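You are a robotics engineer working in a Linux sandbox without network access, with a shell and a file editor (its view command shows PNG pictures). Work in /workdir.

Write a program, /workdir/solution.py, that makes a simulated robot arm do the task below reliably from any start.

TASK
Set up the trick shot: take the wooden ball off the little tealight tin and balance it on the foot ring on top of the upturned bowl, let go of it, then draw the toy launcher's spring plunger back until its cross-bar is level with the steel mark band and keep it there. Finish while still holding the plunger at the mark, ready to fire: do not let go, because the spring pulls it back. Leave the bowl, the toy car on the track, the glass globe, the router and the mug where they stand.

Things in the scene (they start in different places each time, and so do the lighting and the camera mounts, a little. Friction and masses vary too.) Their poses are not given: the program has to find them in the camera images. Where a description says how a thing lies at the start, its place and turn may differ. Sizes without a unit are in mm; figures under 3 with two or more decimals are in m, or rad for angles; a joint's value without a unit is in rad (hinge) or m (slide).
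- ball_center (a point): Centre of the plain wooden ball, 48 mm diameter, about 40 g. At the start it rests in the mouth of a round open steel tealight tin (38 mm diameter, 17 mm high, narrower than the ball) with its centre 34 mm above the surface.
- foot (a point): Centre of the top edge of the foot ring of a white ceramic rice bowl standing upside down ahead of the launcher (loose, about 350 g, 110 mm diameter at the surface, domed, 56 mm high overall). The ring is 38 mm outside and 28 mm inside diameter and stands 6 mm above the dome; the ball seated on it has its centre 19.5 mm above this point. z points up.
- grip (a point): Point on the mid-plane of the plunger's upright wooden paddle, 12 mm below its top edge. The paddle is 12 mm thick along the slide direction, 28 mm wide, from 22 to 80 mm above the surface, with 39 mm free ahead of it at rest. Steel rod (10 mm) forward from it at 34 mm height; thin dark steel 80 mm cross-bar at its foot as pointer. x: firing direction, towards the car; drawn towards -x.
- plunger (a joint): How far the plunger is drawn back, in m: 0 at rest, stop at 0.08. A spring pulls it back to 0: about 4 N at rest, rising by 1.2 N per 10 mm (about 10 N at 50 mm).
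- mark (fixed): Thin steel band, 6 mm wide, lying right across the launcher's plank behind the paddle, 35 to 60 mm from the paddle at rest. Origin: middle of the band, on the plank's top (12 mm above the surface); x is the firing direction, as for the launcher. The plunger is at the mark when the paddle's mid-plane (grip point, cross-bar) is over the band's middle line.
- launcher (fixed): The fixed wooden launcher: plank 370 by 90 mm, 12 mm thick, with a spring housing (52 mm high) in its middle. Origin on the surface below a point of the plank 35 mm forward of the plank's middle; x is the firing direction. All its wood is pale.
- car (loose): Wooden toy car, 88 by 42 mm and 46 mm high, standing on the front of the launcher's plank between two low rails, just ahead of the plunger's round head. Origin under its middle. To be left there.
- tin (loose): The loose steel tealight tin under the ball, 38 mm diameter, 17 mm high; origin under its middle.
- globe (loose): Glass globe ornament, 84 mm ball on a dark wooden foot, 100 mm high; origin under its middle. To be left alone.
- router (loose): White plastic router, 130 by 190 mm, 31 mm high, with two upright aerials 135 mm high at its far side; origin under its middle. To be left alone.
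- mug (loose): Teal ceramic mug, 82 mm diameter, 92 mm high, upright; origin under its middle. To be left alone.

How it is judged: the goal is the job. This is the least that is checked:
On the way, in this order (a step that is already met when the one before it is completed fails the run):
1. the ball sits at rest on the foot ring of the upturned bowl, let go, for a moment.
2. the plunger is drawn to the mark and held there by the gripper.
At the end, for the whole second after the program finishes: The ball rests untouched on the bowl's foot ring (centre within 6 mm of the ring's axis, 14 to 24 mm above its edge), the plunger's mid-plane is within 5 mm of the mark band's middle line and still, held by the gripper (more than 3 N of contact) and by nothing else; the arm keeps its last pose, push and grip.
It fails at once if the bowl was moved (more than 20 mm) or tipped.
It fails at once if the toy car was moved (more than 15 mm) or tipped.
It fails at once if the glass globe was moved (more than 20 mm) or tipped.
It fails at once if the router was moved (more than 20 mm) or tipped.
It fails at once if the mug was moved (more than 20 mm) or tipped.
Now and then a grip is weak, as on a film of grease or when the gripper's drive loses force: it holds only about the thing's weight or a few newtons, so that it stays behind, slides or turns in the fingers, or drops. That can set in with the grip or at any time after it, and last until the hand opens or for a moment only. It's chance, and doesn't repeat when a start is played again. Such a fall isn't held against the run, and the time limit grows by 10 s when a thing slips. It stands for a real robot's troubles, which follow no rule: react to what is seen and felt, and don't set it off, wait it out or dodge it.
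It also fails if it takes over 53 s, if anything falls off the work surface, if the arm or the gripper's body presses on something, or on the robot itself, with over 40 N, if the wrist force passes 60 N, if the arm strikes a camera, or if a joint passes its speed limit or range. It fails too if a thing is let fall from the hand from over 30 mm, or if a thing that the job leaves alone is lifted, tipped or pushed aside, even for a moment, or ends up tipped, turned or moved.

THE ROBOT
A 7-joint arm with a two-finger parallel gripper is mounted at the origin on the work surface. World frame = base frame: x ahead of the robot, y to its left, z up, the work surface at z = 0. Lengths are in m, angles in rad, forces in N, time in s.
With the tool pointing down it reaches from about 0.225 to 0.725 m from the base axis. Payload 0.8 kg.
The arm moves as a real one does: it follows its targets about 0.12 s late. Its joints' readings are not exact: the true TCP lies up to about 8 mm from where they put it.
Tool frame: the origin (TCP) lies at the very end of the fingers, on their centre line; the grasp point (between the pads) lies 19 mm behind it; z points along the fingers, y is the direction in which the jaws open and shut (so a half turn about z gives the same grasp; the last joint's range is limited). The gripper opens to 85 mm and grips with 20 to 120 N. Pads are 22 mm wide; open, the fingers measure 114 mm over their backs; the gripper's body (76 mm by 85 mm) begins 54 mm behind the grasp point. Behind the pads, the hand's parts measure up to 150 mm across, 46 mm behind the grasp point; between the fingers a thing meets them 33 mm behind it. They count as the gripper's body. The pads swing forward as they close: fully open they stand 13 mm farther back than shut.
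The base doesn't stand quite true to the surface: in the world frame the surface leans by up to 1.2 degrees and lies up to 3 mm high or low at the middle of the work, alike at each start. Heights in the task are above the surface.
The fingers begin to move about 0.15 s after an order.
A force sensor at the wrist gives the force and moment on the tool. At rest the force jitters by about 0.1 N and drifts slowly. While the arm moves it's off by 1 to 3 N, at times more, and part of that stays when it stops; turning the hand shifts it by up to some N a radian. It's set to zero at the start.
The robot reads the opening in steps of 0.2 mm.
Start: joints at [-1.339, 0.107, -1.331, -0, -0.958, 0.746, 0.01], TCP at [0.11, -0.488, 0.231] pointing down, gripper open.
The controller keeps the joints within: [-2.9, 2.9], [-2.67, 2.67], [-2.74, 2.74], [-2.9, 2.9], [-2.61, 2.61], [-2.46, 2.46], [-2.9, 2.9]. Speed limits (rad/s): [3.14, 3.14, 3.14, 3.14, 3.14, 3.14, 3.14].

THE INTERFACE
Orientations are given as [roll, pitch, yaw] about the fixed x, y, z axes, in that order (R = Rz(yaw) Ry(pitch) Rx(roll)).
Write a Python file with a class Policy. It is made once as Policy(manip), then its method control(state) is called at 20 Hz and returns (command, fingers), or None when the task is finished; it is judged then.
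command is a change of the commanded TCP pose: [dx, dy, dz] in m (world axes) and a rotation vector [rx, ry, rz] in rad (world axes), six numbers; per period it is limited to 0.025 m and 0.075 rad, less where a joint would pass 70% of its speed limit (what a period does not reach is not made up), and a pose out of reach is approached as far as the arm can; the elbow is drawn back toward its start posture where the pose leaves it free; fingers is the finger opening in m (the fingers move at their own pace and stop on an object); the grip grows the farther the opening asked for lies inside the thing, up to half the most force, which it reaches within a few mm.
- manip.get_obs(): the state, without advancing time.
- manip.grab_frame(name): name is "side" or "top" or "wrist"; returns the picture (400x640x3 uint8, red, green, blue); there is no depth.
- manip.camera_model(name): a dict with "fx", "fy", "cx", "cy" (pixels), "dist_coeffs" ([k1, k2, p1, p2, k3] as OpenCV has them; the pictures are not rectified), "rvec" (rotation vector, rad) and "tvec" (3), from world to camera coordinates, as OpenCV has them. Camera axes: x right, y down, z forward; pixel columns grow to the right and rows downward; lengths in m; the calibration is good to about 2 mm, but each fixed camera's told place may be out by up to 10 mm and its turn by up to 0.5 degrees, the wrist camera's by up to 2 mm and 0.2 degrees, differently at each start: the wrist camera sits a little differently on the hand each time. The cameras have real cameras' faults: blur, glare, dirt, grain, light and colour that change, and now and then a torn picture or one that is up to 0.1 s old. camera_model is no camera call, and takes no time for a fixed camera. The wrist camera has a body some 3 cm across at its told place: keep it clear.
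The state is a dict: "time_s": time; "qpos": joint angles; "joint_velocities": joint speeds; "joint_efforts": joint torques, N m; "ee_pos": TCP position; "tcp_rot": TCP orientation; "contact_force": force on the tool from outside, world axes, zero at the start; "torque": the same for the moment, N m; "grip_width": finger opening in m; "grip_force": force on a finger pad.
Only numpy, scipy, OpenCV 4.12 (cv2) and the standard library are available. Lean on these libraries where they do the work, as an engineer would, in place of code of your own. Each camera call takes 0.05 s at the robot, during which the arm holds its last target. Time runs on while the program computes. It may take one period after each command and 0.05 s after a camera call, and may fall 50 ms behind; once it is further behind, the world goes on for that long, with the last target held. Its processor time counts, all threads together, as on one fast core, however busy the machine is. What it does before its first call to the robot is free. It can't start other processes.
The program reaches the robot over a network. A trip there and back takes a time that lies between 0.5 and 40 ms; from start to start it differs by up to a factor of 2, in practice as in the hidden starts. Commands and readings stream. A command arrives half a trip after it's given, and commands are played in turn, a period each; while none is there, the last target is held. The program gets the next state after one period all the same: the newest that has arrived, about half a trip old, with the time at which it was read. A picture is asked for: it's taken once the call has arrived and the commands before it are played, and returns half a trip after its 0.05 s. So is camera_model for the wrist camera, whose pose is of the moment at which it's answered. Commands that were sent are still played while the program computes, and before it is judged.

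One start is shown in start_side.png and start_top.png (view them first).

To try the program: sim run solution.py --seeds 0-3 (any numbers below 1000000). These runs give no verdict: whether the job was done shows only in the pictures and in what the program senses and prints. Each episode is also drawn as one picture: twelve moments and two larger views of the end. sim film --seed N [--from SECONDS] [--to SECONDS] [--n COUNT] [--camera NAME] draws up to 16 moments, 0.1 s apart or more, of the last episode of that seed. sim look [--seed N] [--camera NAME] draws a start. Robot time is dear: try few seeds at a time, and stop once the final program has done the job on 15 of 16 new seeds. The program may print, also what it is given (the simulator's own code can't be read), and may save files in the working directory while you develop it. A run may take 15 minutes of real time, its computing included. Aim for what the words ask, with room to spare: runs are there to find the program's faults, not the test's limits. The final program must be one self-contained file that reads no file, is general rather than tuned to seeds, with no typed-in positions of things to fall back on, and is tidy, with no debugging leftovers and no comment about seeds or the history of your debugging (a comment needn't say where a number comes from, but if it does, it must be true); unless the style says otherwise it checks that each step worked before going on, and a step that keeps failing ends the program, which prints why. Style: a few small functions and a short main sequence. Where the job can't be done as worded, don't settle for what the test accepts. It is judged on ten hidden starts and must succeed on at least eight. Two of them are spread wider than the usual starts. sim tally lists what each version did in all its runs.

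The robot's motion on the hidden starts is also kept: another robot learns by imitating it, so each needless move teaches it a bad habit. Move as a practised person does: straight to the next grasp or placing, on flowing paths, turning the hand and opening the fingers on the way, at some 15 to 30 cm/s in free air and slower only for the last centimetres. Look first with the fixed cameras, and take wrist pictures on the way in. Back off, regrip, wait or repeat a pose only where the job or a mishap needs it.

View /workdir/start_side.png

View /workdir/start_top.png

```bash
cd /workdir; ls -la; sim --help; sim run --help; sim look --help; sim film --help; nproc; python -V
```

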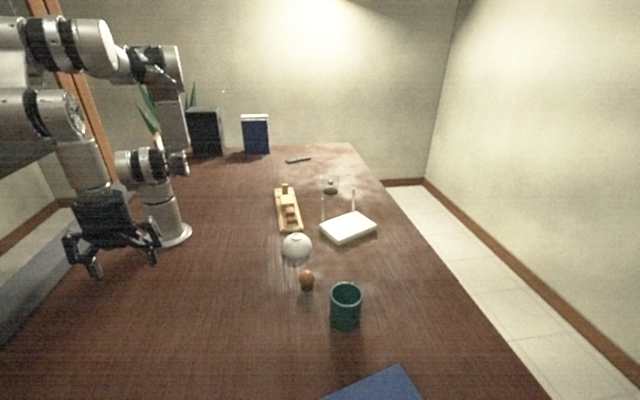

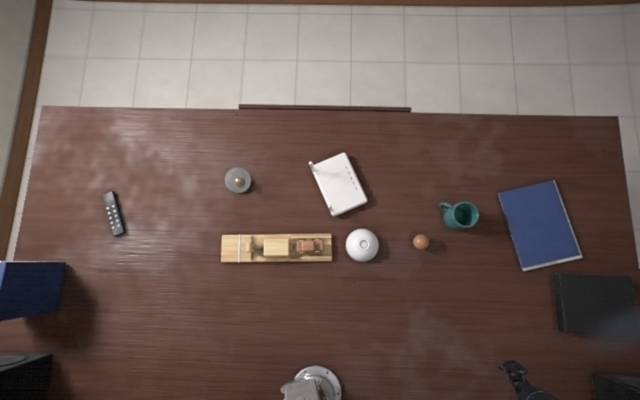

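```text
total 572
drwxr-xr-x  3 agent agent   4096 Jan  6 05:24 .
drwxr-xr-x 23 root  root    4096 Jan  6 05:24 ..
drwxr-xr-x  2 agent agent   4096 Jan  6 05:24 pics
-rw-r--r--  1 agent agent 325279 Jan  1  1970 start_side.png
-rw-r--r--  1 agent agent 245474 Jan  1  1970 start_top.png
usage: sim [-h] {run,look,film,tally} ...

positional arguments:
  {run,look,film,tally}

options:
  -h, --help            show this help message and exit
usage: sim run [-h] [--seeds SEEDS] [--film] program

positional arguments:
  program

options:
  -h, --help     show this help message and exit
  --seeds SEEDS
  --film
usage: sim look [-h] [--seed SEED] [--camera CAMERA]

options:
  -h, --help       show this help message and exit
  --seed SEED
  --camera CAMERA
usage: sim film [-h] [--seed SEED] [--from START] [--to STOP] [--n N]
                [--camera CAMERA]

options:
  -h, --help       show this help message and exit
  --seed SEED
  --from START
  --to STOP
  --n N
  --camera CAMERA
4
Python 3.13.15
```

```bash
cd /workdir; for s in 0 1 2; do sim look --seed $s; done; sim look --seed 0 --camera wrist; ls -la pics; python -c "import cv2,scipy,numpy;print(cv2.__version__,scipy.__version__,numpy.__version__)"; pip list 2>/dev/null
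```

```text
picture: /workdir/pics/look_1.png
picture: /workdir/pics/look_2.png
picture: /workdir/pics/look_3.png
picture: /workdir/pics/look_4.png
total 1204
drwxr-xr-x 2 agent agent   4096 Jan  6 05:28 .
drwxr-xr-x 3 agent agent   4096 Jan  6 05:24 ..
-rw-r--r-- 1 agent agent 265274 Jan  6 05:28 look_1.png
-rw-r--r-- 1 agent agent 243073 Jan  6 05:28 look_2.png
-rw-r--r-- 1 agent agent 262700 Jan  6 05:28 look_3.png
-rw-r--r-- 1 agent agent 444797 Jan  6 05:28 look_4.png
4.12.0 1.16.1 2.3.5
```

View /workdir/pics/look_1.png

View /workdir/pics/look_2.png

View /workdir/pics/look_3.png

View /workdir/pics/look_4.png

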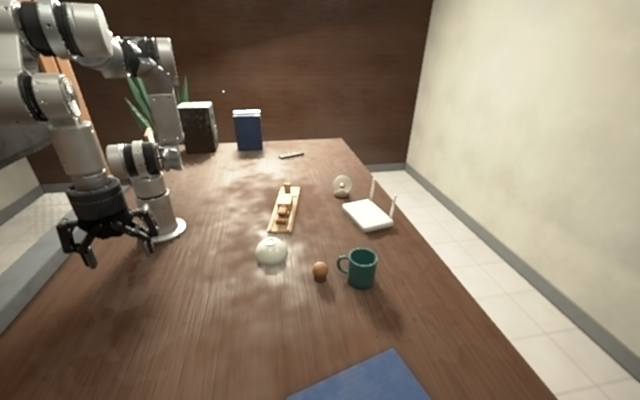

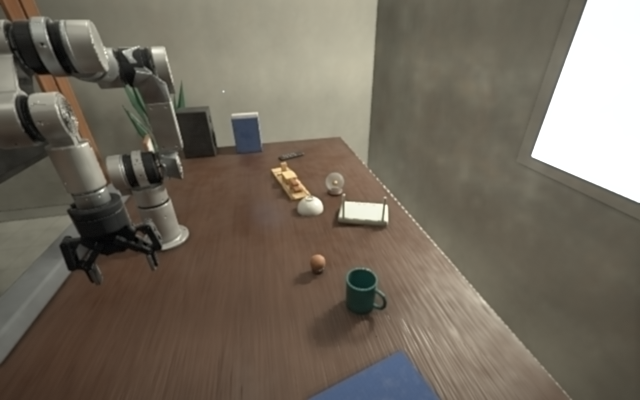

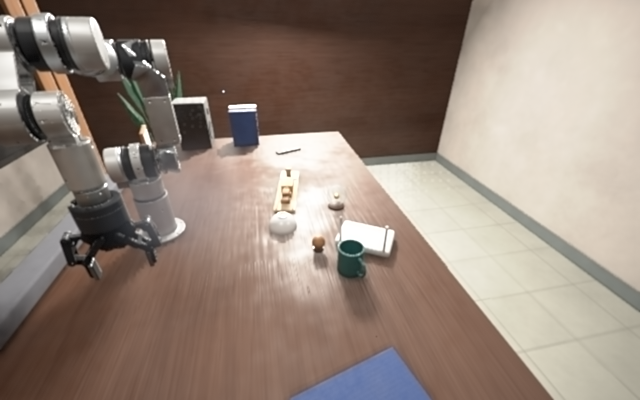

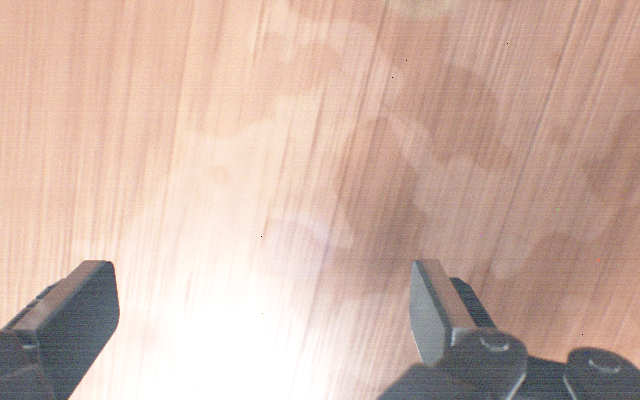

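```bash
cd /workdir; mkdir -p dev data; cat > dev/probe.py <<'E'
import numpy as np, pickle, os, time
class Policy:
    def __init__(s,m): s.m=m
    def control(s,st):
        d={'st':st}
        for n in ['top','side','wrist']:
            d[n]=(s.m.grab_frame(n), s.m.camera_model(n))
        d['top2']=s.m.grab_frame('top')
        print(st, [d[n][1] for n in ['top','side','wrist']], s.m.get_obs()['time_s'])
        k=len(os.listdir('data'))
        pickle.dump(d,open('data/p_%d.pkl'%int(time.time()*1000),'wb'))
        return None
E
time sim run dev/probe.py --seeds 0-1; ls data pics
```

```text
seed 0: ran (1.54 s)
  peaks (forces smoothed over 0.04 s; joint_speed as a share of its limit): {'wrist_N': 0.16, 'joint_speed': 0.0}
  printed:
    {'time_s': 0.0, 'qpos': array([-1.33888179e+00,  1.06696231e-01, -1.33066965e+00,  1.25972989e-03,
           -9.61519274e-01,  7.46313575e-01,  1.01378700e-02]), 'joint_velocities': array([ 0.00055501, -0.00107896, -0.00130634,  0.00247367,  0.00077297,
            0.00311256,  0.00039499]), 'joint_efforts': array([-2.76047060e-01, -2.78375883e+01,  2.45186210e+01, -7.79465688e-01,
            1.99739965e+00,  2.15533969e-02,  4.87880765e-02]), 'ee_pos': array([ 0.11016486, -0.48622166,  0.23096195]), 'tcp_rot': array([-3.14038073,  0.00361844, -1.34884763]), 'contact_force': array([0., 0., 0.]), 'torque': array([-0.00171657, -0.00111034, -0.002582  ]), 'grip_force': 0.0, 'grip_width': 0.085425} [{'fx': 354.90000000000003, 'fy': 354.90000000000003, 'cx': 319.5, 'cy': 199.5, 'dist_coeffs': array([-0.05,  0.06,  0.  ,  0.  ,  0.  ]), 'rvec': array([ 2.10373129, -2.12594608,  0.2094464 ]), 'tvec': array([-0.01047825,  0.5973424 ,  1.09486979])}, {'fx': 291.4111111111111, 'fy': 291.23333333333335, 'cx': 320.6222222222222, 'cy': 203.5888888888889, 'dist_coeffs': array([0., 0., 0., 0., 0.]), 'rvec': array([ 2.07172541, -0.18540272,  0.12520208]), 'tvec': array([-0.58703581,  0.10104152,  1.0876044 ])}, {'fx': 489.59, 'fy': 489.59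, 'cx': 316.41, 'cy': 177.19, 'dist_coeffs': array([0., 0., 0., 0., 0.]), 'rvec': array([-0.34167192,  3.06314071,  0.43271583]), 'tvec': array([-0.01538652,  0.44286663,  0.51593838])}] 0.2417
seed 1: ran (1.53 s)
  peaks (forces smoothed over 0.04 s; joint_speed as a share of its limit): {'wrist_N': 0.16, 'joint_speed': 0.0}
  printed:
    {'time_s': 0.0, 'qpos': array([-1.33885823e+00,  1.06717822e-01, -1.33070251e+00,  1.23627894e-03,
           -9.61512618e-01,  7.46375891e-01,  1.00913028e-02]), 'joint_velocities': array([ 0.00091802, -0.00015705,  0.00342981,  0.00462121,  0.00108458,
            0.00122827,  0.00110619]), 'joint_efforts': array([ -0.26893377, -27.78465869,  24.54406624,  -0.71645885,
             2.04454872,   0.04188209,   0.04795934]), 'ee_pos': array([ 0.11016029, -0.48619265,  0.23093668]), 'tcp_rot': array([-3.14040491,  0.00372826, -1.34878064]), 'contact_force': array([0., 0., 0.]), 'torque': array([ 0.00254794, -0.00582958,  0.00172474]), 'grip_force': 0.0, 'grip_width': 0.085425} [{'fx': 354.90000000000003, 'fy': 354.90000000000003, 'cx': 319.5, 'cy': 199.5, 'dist_coeffs': array([-0.05,  0.06,  0.  ,  0.  ,  0.  ]), 'rvec': array([ 2.05971662, -2.1507876 ,  0.20671914]), 'tvec': array([0.02847075, 0.58746228, 1.11176794])}, {'fx': 291.4111111111111, 'fy': 291.23333333333335, 'cx': 320.6222222222222, 'cy': 203.5888888888889, 'dist_coeffs': array([0., 0., 0., 0., 0.]), 'rvec': array([ 2.08293881, -0.22473071,  0.10347768]), 'tvec': array([-0.58117441,  0.12449588,  1.08428248])}, {'fx': 489.59, 'fy': 489.59, 'cx': 316.41, 'cy': 177.19, 'dist_coeffs': array([0., 0., 0., 0., 0.]), 'rvec': array([-0.34167192,  3.06314071,  0.43271583]), 'tvec': array([-0.01538624,  0.44286674,  0.51593803])}] 0.2333
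2 run
data:
p_1799213352073.pkl
p_1799213352174.pkl

pics:
look_1.png
look_2.png
look_3.png
look_4.png

real	0m3.451s
user	0m0.020s
sys	0m0.011s
```

```bash
cd /workdir; sed -i '/print(st/d' dev/probe.py; rm data/*; sim run dev/probe.py --seeds 0-23 | tail -3; ls data pics
cat > dev/mont.py <<'E'
import pickle,glob,cv2,numpy as np
from scipy.spatial.transform import Rotation as Ro
fs=sorted(glob.glob('data/p_*'))
ims=[]
for i,f in enumerate(fs):
    d=pickle.load(open(f,'rb'))
    im=d['top'][0][100:330,150:550,::-1].copy()
    cv2.putText(im,str(i),(5,15),0,.5,(0,255,255));ims.append(im)
    if i<2:
      for n in ['top','side','wrist']:
        c=d[n][1];R=cv2.Rodrigues(c['rvec'])[0];p=-R.T@c['tvec'];print(n,p,R.round(3))
      Rt=Ro.from_euler('xyz',d['st']['tcp_rot']).as_matrix();print(Rt.T@(p-d['st']['ee_pos']),(Rt.T@R.T).round(3))
for k in range(2):
  cv2.imwrite('m%d.png'%k,np.vstack([np.hstack(ims[k*12+r*3:k*12+r*3+3]) for r in range(4)]))
E
python dev/mont.py
```

```text
seed 23: ran (1.54 s)
  peaks (forces smoothed over 0.04 s; joint_speed as a share of its limit): {'wrist_N': 0.16, 'joint_speed': 0.0}
24 run
data:
p_1799213365187.pkl
p_1799213365255.pkl
p_1799213366668.pkl
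p_1799213367292.pkl
p_1799213369665.pkl
p_1799213369693.pkl
p_1799213370987.pkl
p_1799213372106.pkl
p_1799213374344.pkl
p_1799213374587.pkl
p_1799213375598.pkl
p_1799213376854.pkl
p_1799213379009.pkl
p_1799213379047.pkl
p_1799213380603.pkl
p_1799213381700.pkl
p_1799213383614.pkl
p_1799213383765.pkl
p_1799213384898.pkl
p_1799213386366.pkl
p_1799213388175.pkl
p_1799213388234.pkl
p_1799213389300.pkl
p_1799213390862.pkl

pics:
look_1.png
look_2.png
look_3.png
look_4.png
top [ 0.34496375 -0.006735    1.20950615] [[-0.041 -0.999 -0.017]
 [-0.977  0.044 -0.207]
 [ 0.207  0.008 -0.978]]
side [ 0.40337949 -0.97938683  0.63797948] [[ 0.979 -0.203 -0.019]
 [-0.117 -0.486 -0.866]
 [ 0.166  0.85  -0.499]]
wrist [ 0.10945336 -0.55797261  0.37315716] [[-0.975 -0.22  -0.002]
 [-0.212  0.937  0.277]
 [-0.059  0.27  -0.961]]
[ 0.06933178  0.01632601 -0.14249945] [[-0.    -0.962 -0.273]
 [ 1.     0.    -0.001]
 [ 0.001 -0.273  0.962]]
top [ 0.36755124 -0.01872661  1.19173109] [[-0.01  -1.    -0.004]
 [-0.98   0.011 -0.199]
 [ 0.199  0.002 -0.98 ]]
side [ 0.40381374 -0.99322383  0.62301256] [[ 0.983 -0.184  0.012]
 [-0.08  -0.479 -0.874]
 [ 0.167  0.858 -0.485]]
wrist [ 0.10945309 -0.55797266  0.37315753] [[-0.975 -0.22  -0.002]
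 [-0.212  0.937  0.277]
 [-0.059  0.27  -0.961]]
[ 0.0693193   0.01631628 -0.14246722] [[-0.    -0.962 -0.273]
 [ 1.     0.    -0.001]
 [ 0.001 -0.273  0.962]]
```

View /workdir/m0.png

View /workdir/m1.png

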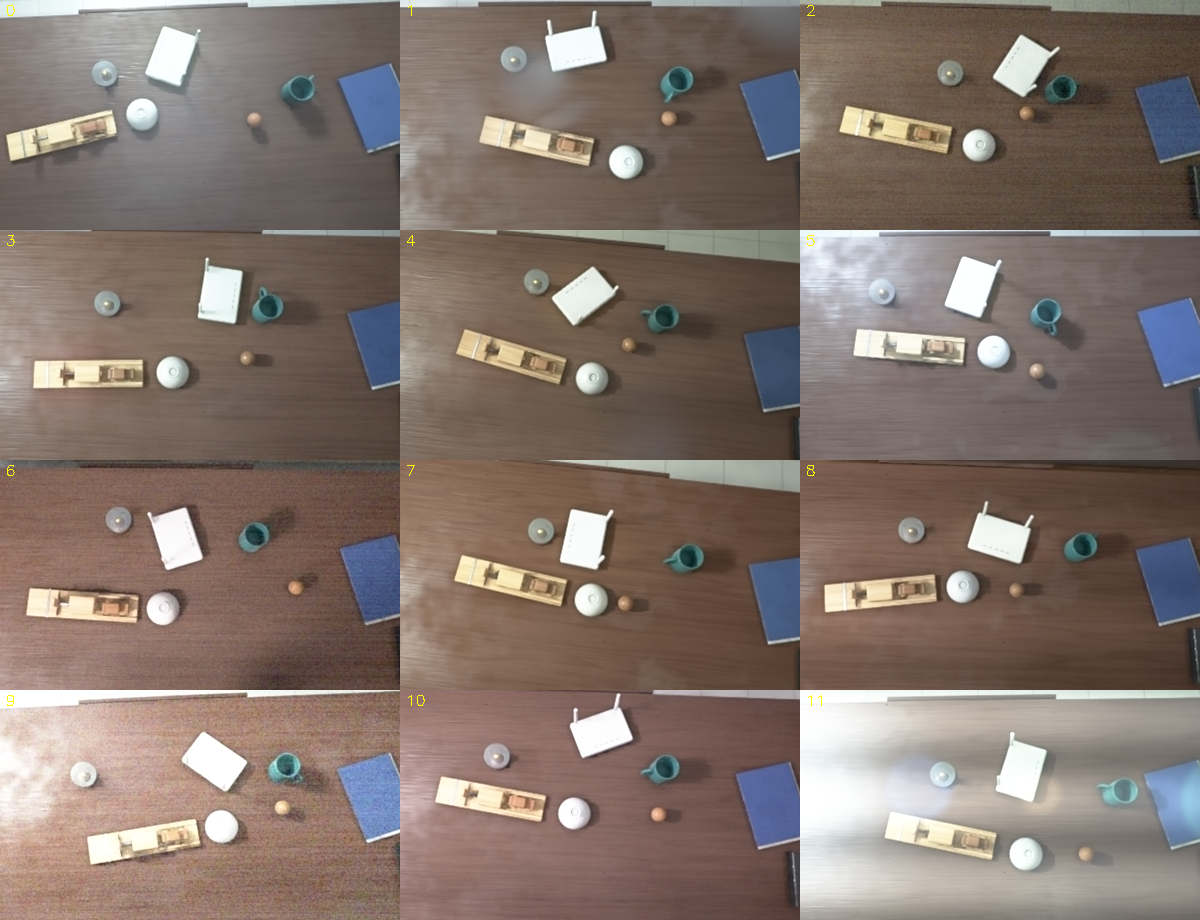

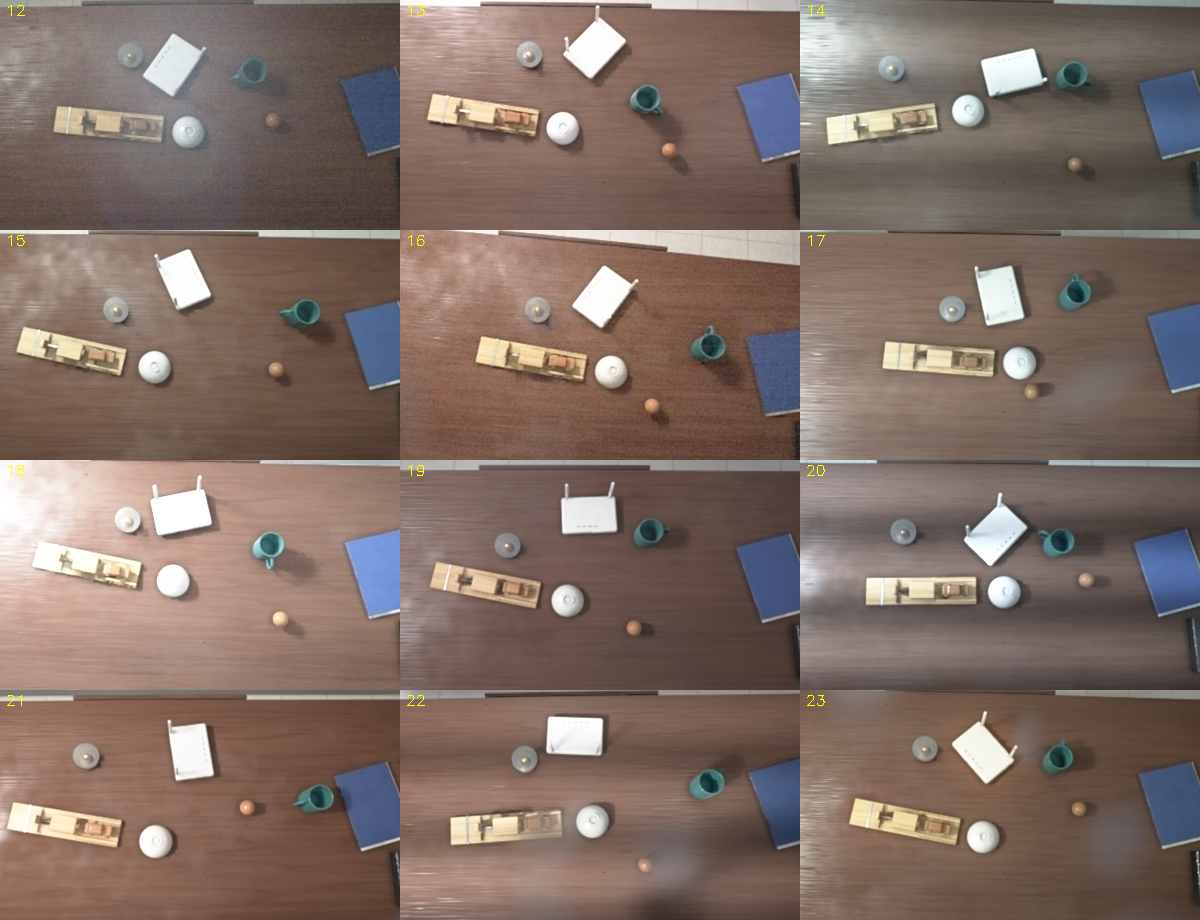

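```bash
cd /workdir; cat > dev/rect.py <<'E'
import pickle,glob,cv2,numpy as np
fs=sorted(glob.glob('data/p_*'))
def rect(im,c,z,res=0.001,x0=.75,x1=.25,y0=.55,y1=-.55):
    X,Y=np.meshgrid(np.arange(x0,x1,-res),np.arange(y0,y1,-res),indexing='ij')
    P=np.stack([X,Y,X*0+z],-1).reshape(-1,3)
    K=np.array([[c['fx'],0,c['cx']],[0,c['fy'],c['cy']],[0,0,1]])
    uv=cv2.projectPoints(P,c['rvec'],c['tvec'],K,c['dist_coeffs'])[0].reshape(*X.shape,2).astype(np.float32)
    return cv2.remap(im,uv,None,cv2.INTER_CUBIC)
o=[]
for i in [3,9,22]:
    d=pickle.load(open(fs[i],'rb'))
    o.append(rect(*d['top'],.012,x0=.65,x1=.3)[...,::-1])
cv2.imwrite('m0.png',np.vstack(o))
ims=[]
for i,f in enumerate(fs):
    d=pickle.load(open(f,'rb'))
    ims.append(d['side'][0][140:340,210:460,::-1])
cv2.imwrite('m1.png',np.vstack([np.hstack(ims[r*6:r*6+6]) for r in range(4)]))
E
python dev/rect.py
```

View /workdir/m0.png

View /workdir/m1.png

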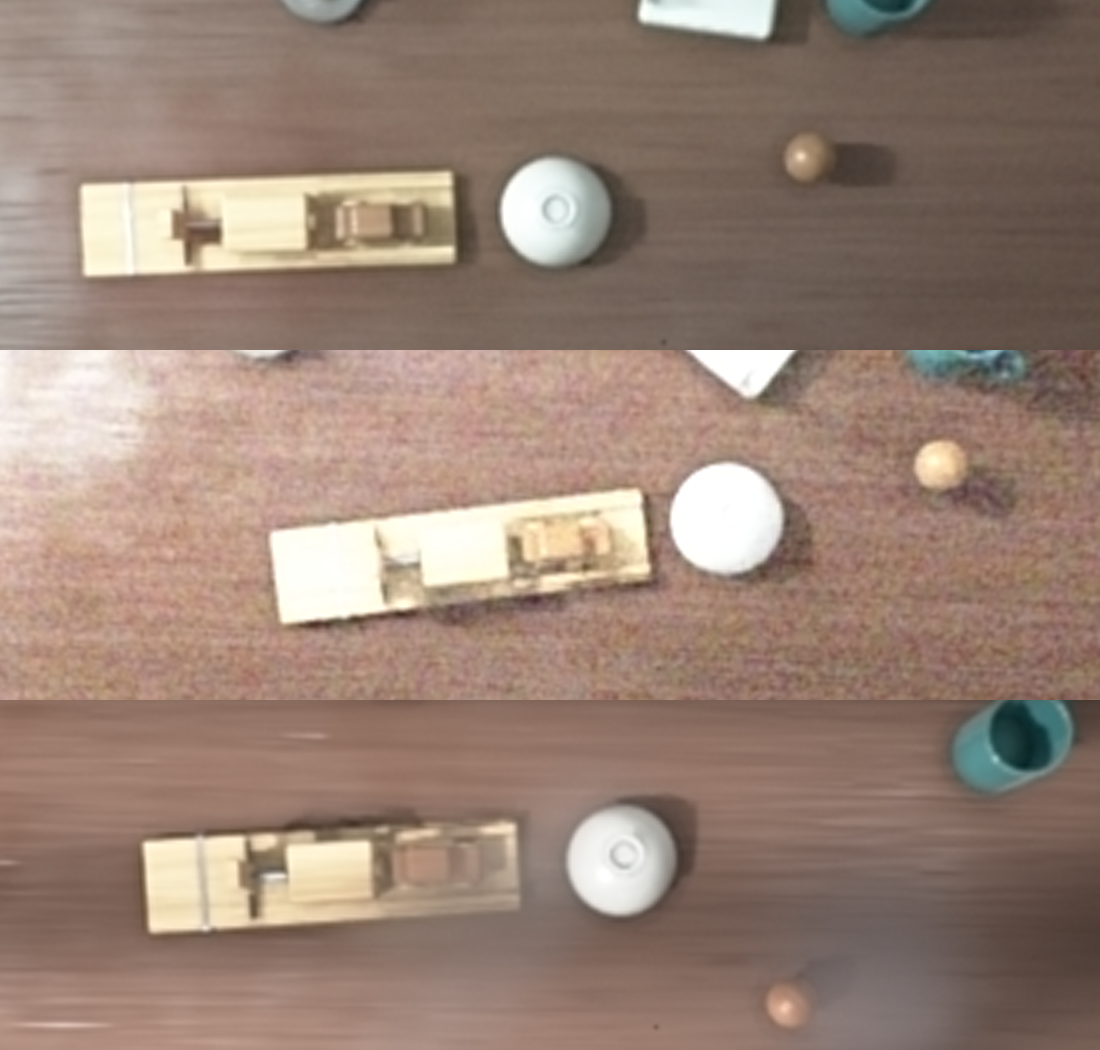

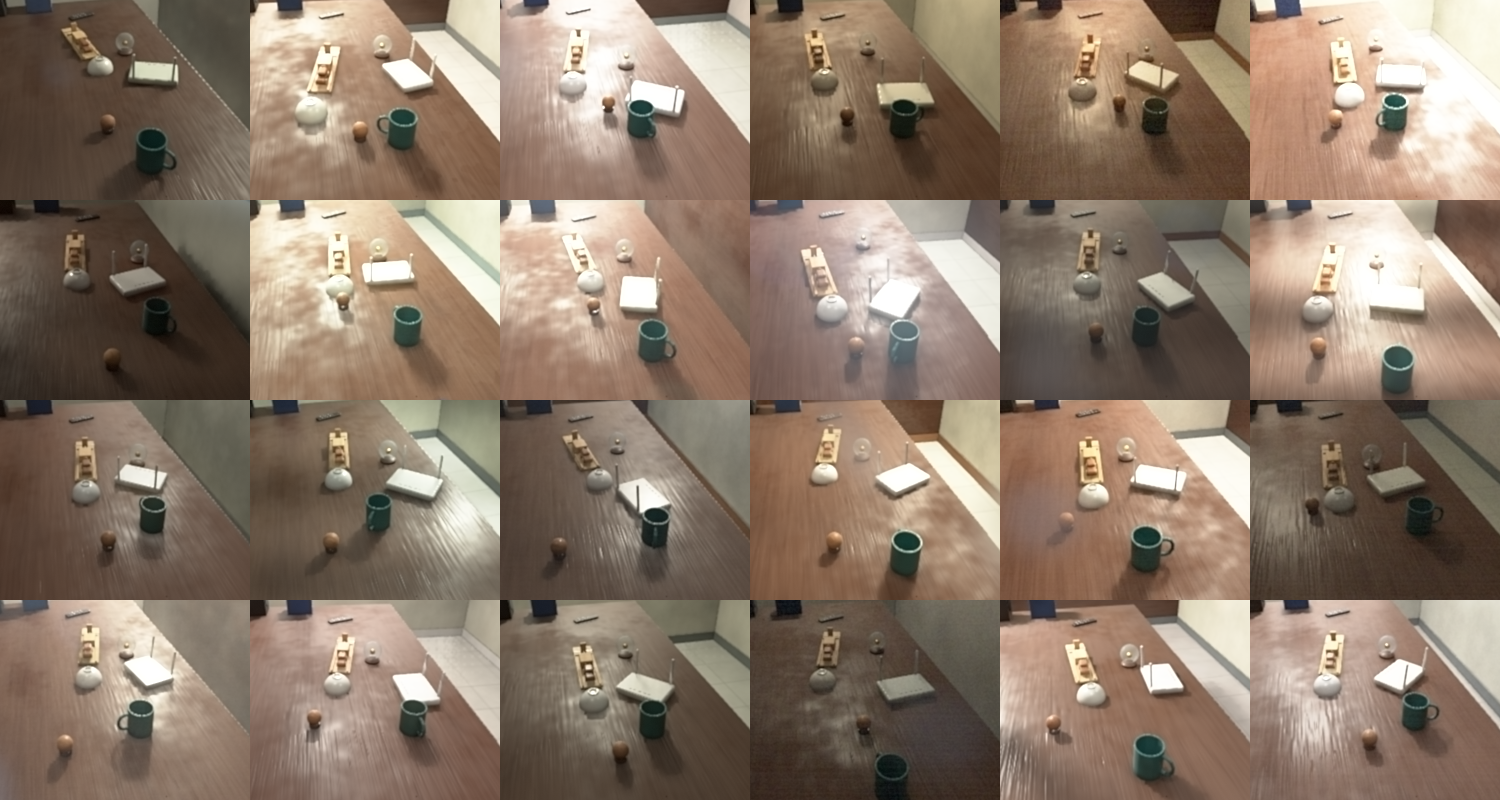

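```bash
cd /workdir; cat > dev/top.py <<'E'
import numpy as np, cv2
CELL=0.003
X0,Y0=0.90,0.75
SHAPE=(250,500)
class View:
    def __init__(s,img,model):
        s.img=img; s.K=np.array([[model['fx'],0,model['cx']],[0,model['fy'],model['cy']],[0,0,1.]])
        s.k=np.asarray(model['dist_coeffs'],float)
        s.R=cv2.Rodrigues(np.asarray(model['rvec'],float))[0]; s.pos=-s.R.T@model['tvec']
    def project(s,P):
        c=(np.asarray(P)-s.pos)@s.R.T
        xy=c[...,:2]/c[...,2:]
        r2=(xy**2).sum(-1,keepdims=True)
        return xy*(1+s.k[0]*r2+s.k[1]*r2**2)*s.K[[0,1],[0,1]]+s.K[:2,2]
    def sample(s,P,img=None):
        return cv2.remap(s.img if img is None else img,s.project(P).astype(np.float32),None,cv2.INTER_LINEAR,borderMode=cv2.BORDER_REPLICATE)
    def at_height(s,p,z):
        return s.pos+(p-s.pos)*(z-s.pos[2])/(p[2]-s.pos[2])
ZM=0.02
GRID=np.stack(list(np.meshgrid(X0-CELL*np.arange(SHAPE[0]),Y0-CELL*np.arange(SHAPE[1]),indexing='ij'))+[np.full(SHAPE,ZM)],-1)
def shifted(a,d):
    return cv2.warpAffine(a,np.float32([[1,0,d[1]/CELL],[0,1,d[0]/CELL]]),a.shape[::-1],borderMode=cv2.BORDER_REPLICATE)
def disc_score(f,r,gap=0.005):
    st=[]
    for a in np.arange(12)*np.pi/6:
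        n=np.array([np.cos(a),np.sin(a)])
        st.append(shifted(f,n*(r-gap))-shifted(f,n*(r+gap)))
    st=np.clip(st,-1,1)
    return st.mean(0)-st.std(0)
def rect_find(f,L,W):
    best=(-9,)
    f=cv2.resize(f,None,fx=.5,fy=.5,interpolation=cv2.INTER_AREA)
    ...
def peak(sc):
    i=np.unravel_index(np.argmax(sc),sc.shape);return GRID[i],sc[i]
if __name__=='__main__':
    import pickle,glob,time
    fs=sorted(glob.glob('data/p_*'));o=[]
    for i in [3,9,11,12,18,22]:
        d=pickle.load(open(fs[i],'rb'));v=View(*d['top'])
        m=cv2.GaussianBlur(v.sample(GRID).astype(np.float32)/255,(0,0),1)
        L,a,b=cv2.split(cv2.cvtColor(m,cv2.COLOR_RGB2Lab))
        o.append(np.hstack([L*2.5,128+a*5,128+b*4]))
    cv2.imwrite('m0.png',np.clip(np.vstack(o),0,255).astype(np.uint8))
E
python dev/top.py
```

View /workdir/m0.png

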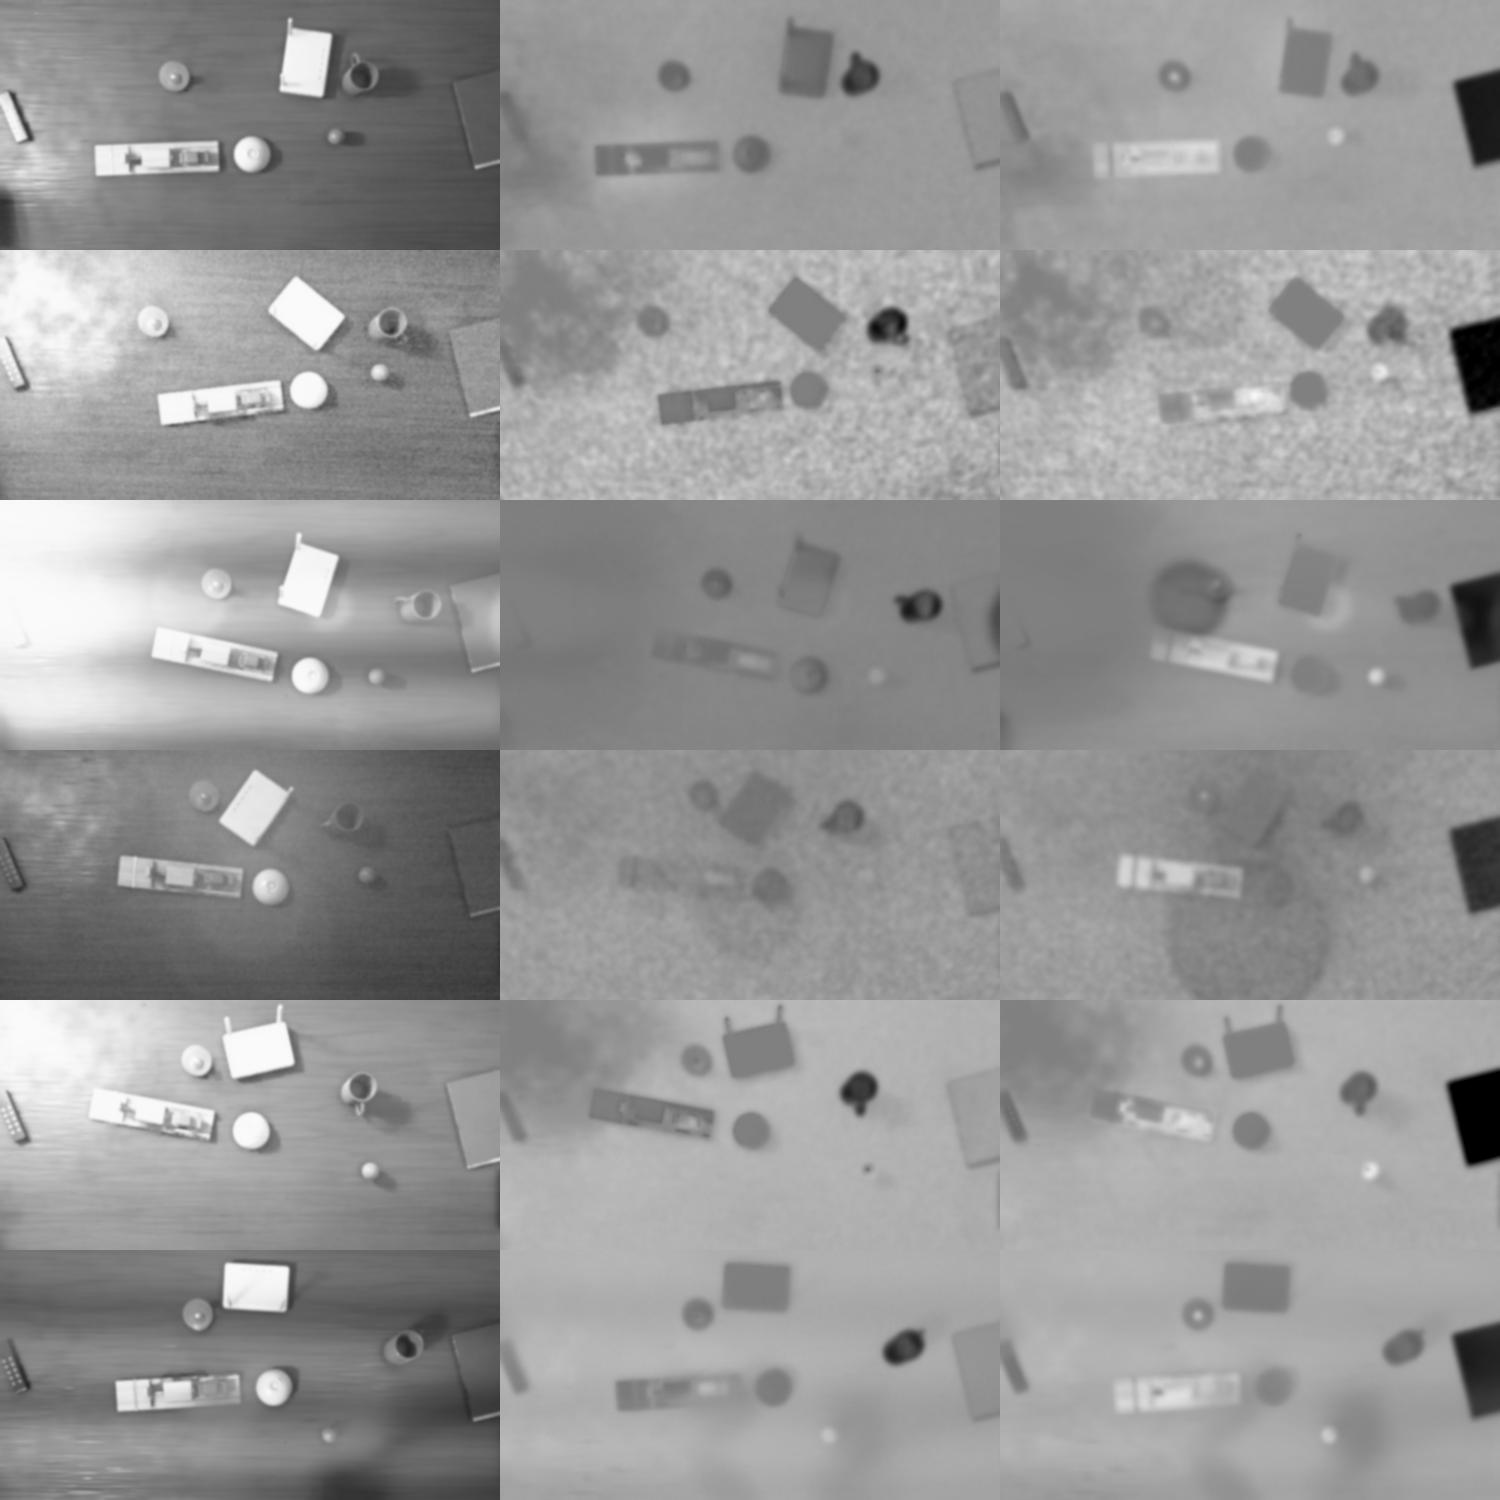

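```bash
cd /workdir; cat > dev/top.py <<'E'
import numpy as np, cv2
class View:
    def __init__(s,img,model):
        s.img=img; s.f=np.array([model['fx'],model['fy']]); s.c=np.array([model['cx'],model['cy']])
        s.k=np.asarray(model['dist_coeffs'],float)
        s.R=cv2.Rodrigues(np.asarray(model['rvec'],float))[0]; s.pos=-s.R.T@model['tvec']
        s.lab=cv2.cvtColor(img.astype(np.float32)/255,cv2.COLOR_RGB2Lab)
    def project(s,P):
        c=(np.asarray(P)-s.pos)@s.R.T
        xy=c[...,:2]/c[...,2:]
        r2=(xy**2).sum(-1,keepdims=True)
        return xy*(1+s.k[0]*r2+s.k[1]*r2**2)*s.f+s.c
    def sample(s,P):
        return cv2.remap(s.lab,s.project(P).astype(np.float32),None,cv2.INTER_LINEAR,borderMode=cv2.BORDER_REPLICATE)
    def at_height(s,p,z):
        return s.pos+(p-s.pos)*(z-s.pos[2])/(p[2]-s.pos[2])
CELL=0.004
GRID=np.stack(np.meshgrid(np.arange(0.15,0.9,CELL),np.arange(-.7,.7,CELL),[0.02],indexing='ij'),-1)[:,:,0]
def unit(a): return np.stack([np.cos(a),np.sin(a)],-1)
def circle(r,n=16):
    u=unit(np.arange(n)*2*np.pi/n); return r*u,u
def rectangle(L,W,a):
    p=[(x*L,s*W/2,0,s) for s in(-1,1) for x in(-.45,-.15,.15,.45)]+[(s*L/2,y*W,s,0) for s in(-1,1) for y in(-.3,.3)]
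    R=np.array([unit(a),unit(a+np.pi/2)]);p=np.array(p)
    return p[:,:2]@R,p[:,2:]@R
def outline_score(f,pts,nrm,gap):
    m=60;pad=cv2.copyMakeBorder(f,m,m,m,m,cv2.BORDER_REPLICATE);h,w=f.shape
    tot=np.zeros_like(f)
    for (i,j),(k,l) in zip(np.rint((pts-gap*nrm)/CELL).astype(int)+m,np.rint((pts+gap*nrm)/CELL).astype(int)+m):
        tot+=np.clip(pad[i:i+h,j:j+w]-pad[k:k+h,l:l+w],-1,1)
    return cv2.GaussianBlur(tot/len(pts),(0,0),1)
def peak(sc):
    i=np.unravel_index(np.argmax(sc),sc.shape);return GRID[i],sc[i]
def find_rect(f,L,W,step):
    r=[(*peak(outline_score(f,*rectangle(L,W,a),.008)),a) for a in np.arange(0,np.pi,step)]
    return max(r,key=lambda t:t[1])
def survey(v):
    L,a,b=cv2.split(cv2.GaussianBlur(v.sample(GRID),(0,0),.7))
    out={}
    pl,s1,ang=find_rect((L+np.maximum(b,0)*.7)/15,.37,.09,np.radians(3))
    ro,s2,ang2=find_rect((L-a)/20,.19,.13,np.radians(10))
    sc=outline_score((L-a)/20,*circle(.055),.007);sc[np.linalg.norm(GRID-pl,axis=-1)>.42]=-1;sc[np.linalg.norm(GRID-ro,axis=-1)<.1]=-1
    bo,s3=peak(sc)
    if (bo-pl)[:2]@unit(ang)<0: ang-=np.pi
    mug,s4=peak(cv2.GaussianBlur(-a,(0,0),5))
    f=(b+.4*L+.3*a)/10
    sc=outline_score(f,*circle(.024),.008)
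    d=(GRID-pl)[...,:2]
    sc[(abs(d@unit(ang))<.195)&(abs(d@unit(ang+np.pi/2))<.055)]=-1
    sc[np.linalg.norm(GRID-bo,axis=-1)<.065]=-1
    ba,s5=peak(sc)
    sc[np.linalg.norm(GRID-ba,axis=-1)<.03]=-1
    b2,s6=peak(sc)
    return dict(plank=v.at_height(pl,.012),ang=ang,router=ro,rang=ang2,bowl=v.at_height(bo,.005),mug=v.at_height(mug,.05),ball=v.at_height(ba,.034),b2=b2,s=np.array([s1,s2,s3,s4,s5,s6]))
if __name__=='__main__':
    import pickle,glob,time
    fs=sorted(glob.glob('data/p_*'));ims=[]
    for i,f in enumerate(fs):
        d=pickle.load(open(f,'rb'));t=time.process_time();v=View(*d['top']);r=survey(v)
        dd=(r['bowl']-r['plank'])[:2]
        print(i,r['s'].round(2),round(time.process_time()-t,2),round(np.degrees(r['ang'])),r['plank'].round(2),(dd@unit(r['ang'])).round(3),(dd@unit(r['ang']+np.pi/2)).round(3),r['ball'].round(2))
        im=v.img[...,::-1].copy()
        def dr(c,p,col):
            for q in v.project(np.c_[p,np.zeros(len(p))]+c): cv2.circle(im,tuple(np.rint(q).astype(int)),1,col,-1)
        dr(r['plank'],rectangle(.37,.09,r['ang'])[0],(0,0,255));dr(r['router'],rectangle(.19,.13,r['rang'])[0],(255,0,0))
        dr(r['bowl'],circle(.055)[0],(0,255,0));dr(r['ball'],circle(.024)[0],(0,255,255));dr(r['mug'],circle(.041)[0],(255,0,255));dr(r['b2'],circle(.004)[0],(0,0,0))
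        ims.append(im[100:330,150:550])
    cv2.imwrite('m0.png',np.vstack([np.hstack(ims[r*4:r*4+4]) for r in range(6)]))
E
OMP_NUM_THREADS=1 python dev/top.py
```

View /workdir/m0.png

```text
0 [0.99 0.96 0.94 9.53 0.96 0.53] 0.17 -78 [0.5  0.38 0.01] 0.284 0.003 [ 0.52 -0.28  0.03]
1 [ 0.95  0.96  0.98 12.83  0.98  0.53] 0.07 -102 [0.47 0.1  0.01] 0.304 -0.009 [ 0.54 -0.34  0.03]
2 [0.97 0.95 0.97 9.96 0.97 0.71] 0.07 -99 [0.49 0.12 0.01] 0.164 -0.006 [ 0.57 -0.21  0.03]
3 [ 0.98  0.98  0.96 11.52  0.91  0.5 ] 0.07 -87 [0.43 0.28 0.01] 0.286 -0.003 [ 0.49 -0.25  0.03]
4 [ 0.95  0.97  0.95 10.45  0.93  0.43] 0.06 -102 [0.49 0.2  0.01] 0.283 0.007 [ 0.56 -0.2   0.03]
5 [0.96 0.98 0.98 9.02 0.97 0.5 ] 0.07 -96 [0.54 0.19 0.01] 0.287 0.011 [ 0.45 -0.23  0.03]
6 [0.97 0.98 0.96 9.24 0.99 0.51] 0.07 -93 [0.45 0.27 0.01] 0.269 0.01 [ 0.52 -0.44  0.03]
7 [ 0.97  0.92  0.98 12.18  0.96  0.43] 0.07 -96 [0.51 0.2  0.01] 0.28 -0.002 [ 0.47 -0.19  0.03]
8 [ 0.98  0.94  0.97 11.52  0.91  0.49] 0.07 -84 [0.48 0.27 0.01] 0.279 -0.0 [ 0.5  -0.18  0.03]
9 [ 0.96  0.95  0.98 14.34  0.99  0.53] 0.07 -84 [0.45 0.09 0.01] 0.265 0.009 [ 0.53 -0.38  0.03]
10 [0.98 0.96 0.97 9.57 0.99 0.5 ] 0.07 -99 [0.54 0.25 0.01] 0.289 0.002 [ 0.5  -0.32  0.03]
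11 [ 0.92  0.95  0.94 13.93  0.96  0.5 ] 0.07 -102 [0.44 0.11 0.01] 0.298 -0.002 [ 0.37 -0.37  0.03]
12 [0.94 0.86 0.88 4.62 0.86 0.52] 0.07 -96 [0.52 0.21 0.01] 0.276 -0.003 [ 0.52 -0.34  0.03]
13 [0.97 0.98 0.96 8.68 0.98 0.48] 0.07 -99 [0.55 0.29 0.01] 0.273 -0.001 [ 0.43 -0.34  0.03]
14 [ 0.96  0.92  0.96 10.15  0.94  0.5 ] 0.07 -81 [0.49 0.29 0.01] 0.294 0.003 [ 0.37 -0.36  0.03]
15 [ 0.96  0.96  0.97 11.23  0.97  0.48] 0.07 -102 [0.51 0.35 0.01] 0.289 0.013 [ 0.46 -0.34  0.03]
16 [0.95 0.98 0.97 8.98 0.98 0.49] 0.06 -93 [0.5  0.12 0.01] 0.275 -0.001 [ 0.38 -0.29  0.03]
17 [ 0.96  0.98  0.97 11.74  0.9   0.49] 0.07 -93 [0.48 0.12 0.01] 0.271 0.007 [ 0.38 -0.19  0.03]
18 [ 0.72  0.93  0.97 13.18  0.98  0.48] 0.07 -99 [0.56 0.3  0.01] 0.302 -0.0 [ 0.39 -0.36  0.03]
19 [0.95 0.97 0.97 7.65 0.98 0.52] 0.06 -102 [0.53 0.28 0.01] 0.282 0.007 [ 0.39 -0.22  0.03]
20 [0.98 0.97 0.98 9.88 0.98 0.54] 0.07 -90 [0.48 0.13 0.01] 0.279 -0.003 [ 0.52 -0.43  0.03]
21 [ 0.95  0.94  0.97 12.31  0.99  0.53] 0.07 -99 [0.51 0.34 0.01] 0.308 -0.012 [ 0.55 -0.27  0.03]
22 [ 0.94  0.92  0.95 12.06  0.89  0.52] 0.06 -87 [0.47 0.22 0.01] 0.287 -0.002 [ 0.35 -0.23  0.03]
23 [ 0.95  0.96  0.96 11.54  0.97  0.43] 0.06 -99 [0.47 0.21 0.01] 0.27 -0.006 [ 0.52 -0.38  0.03]
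```

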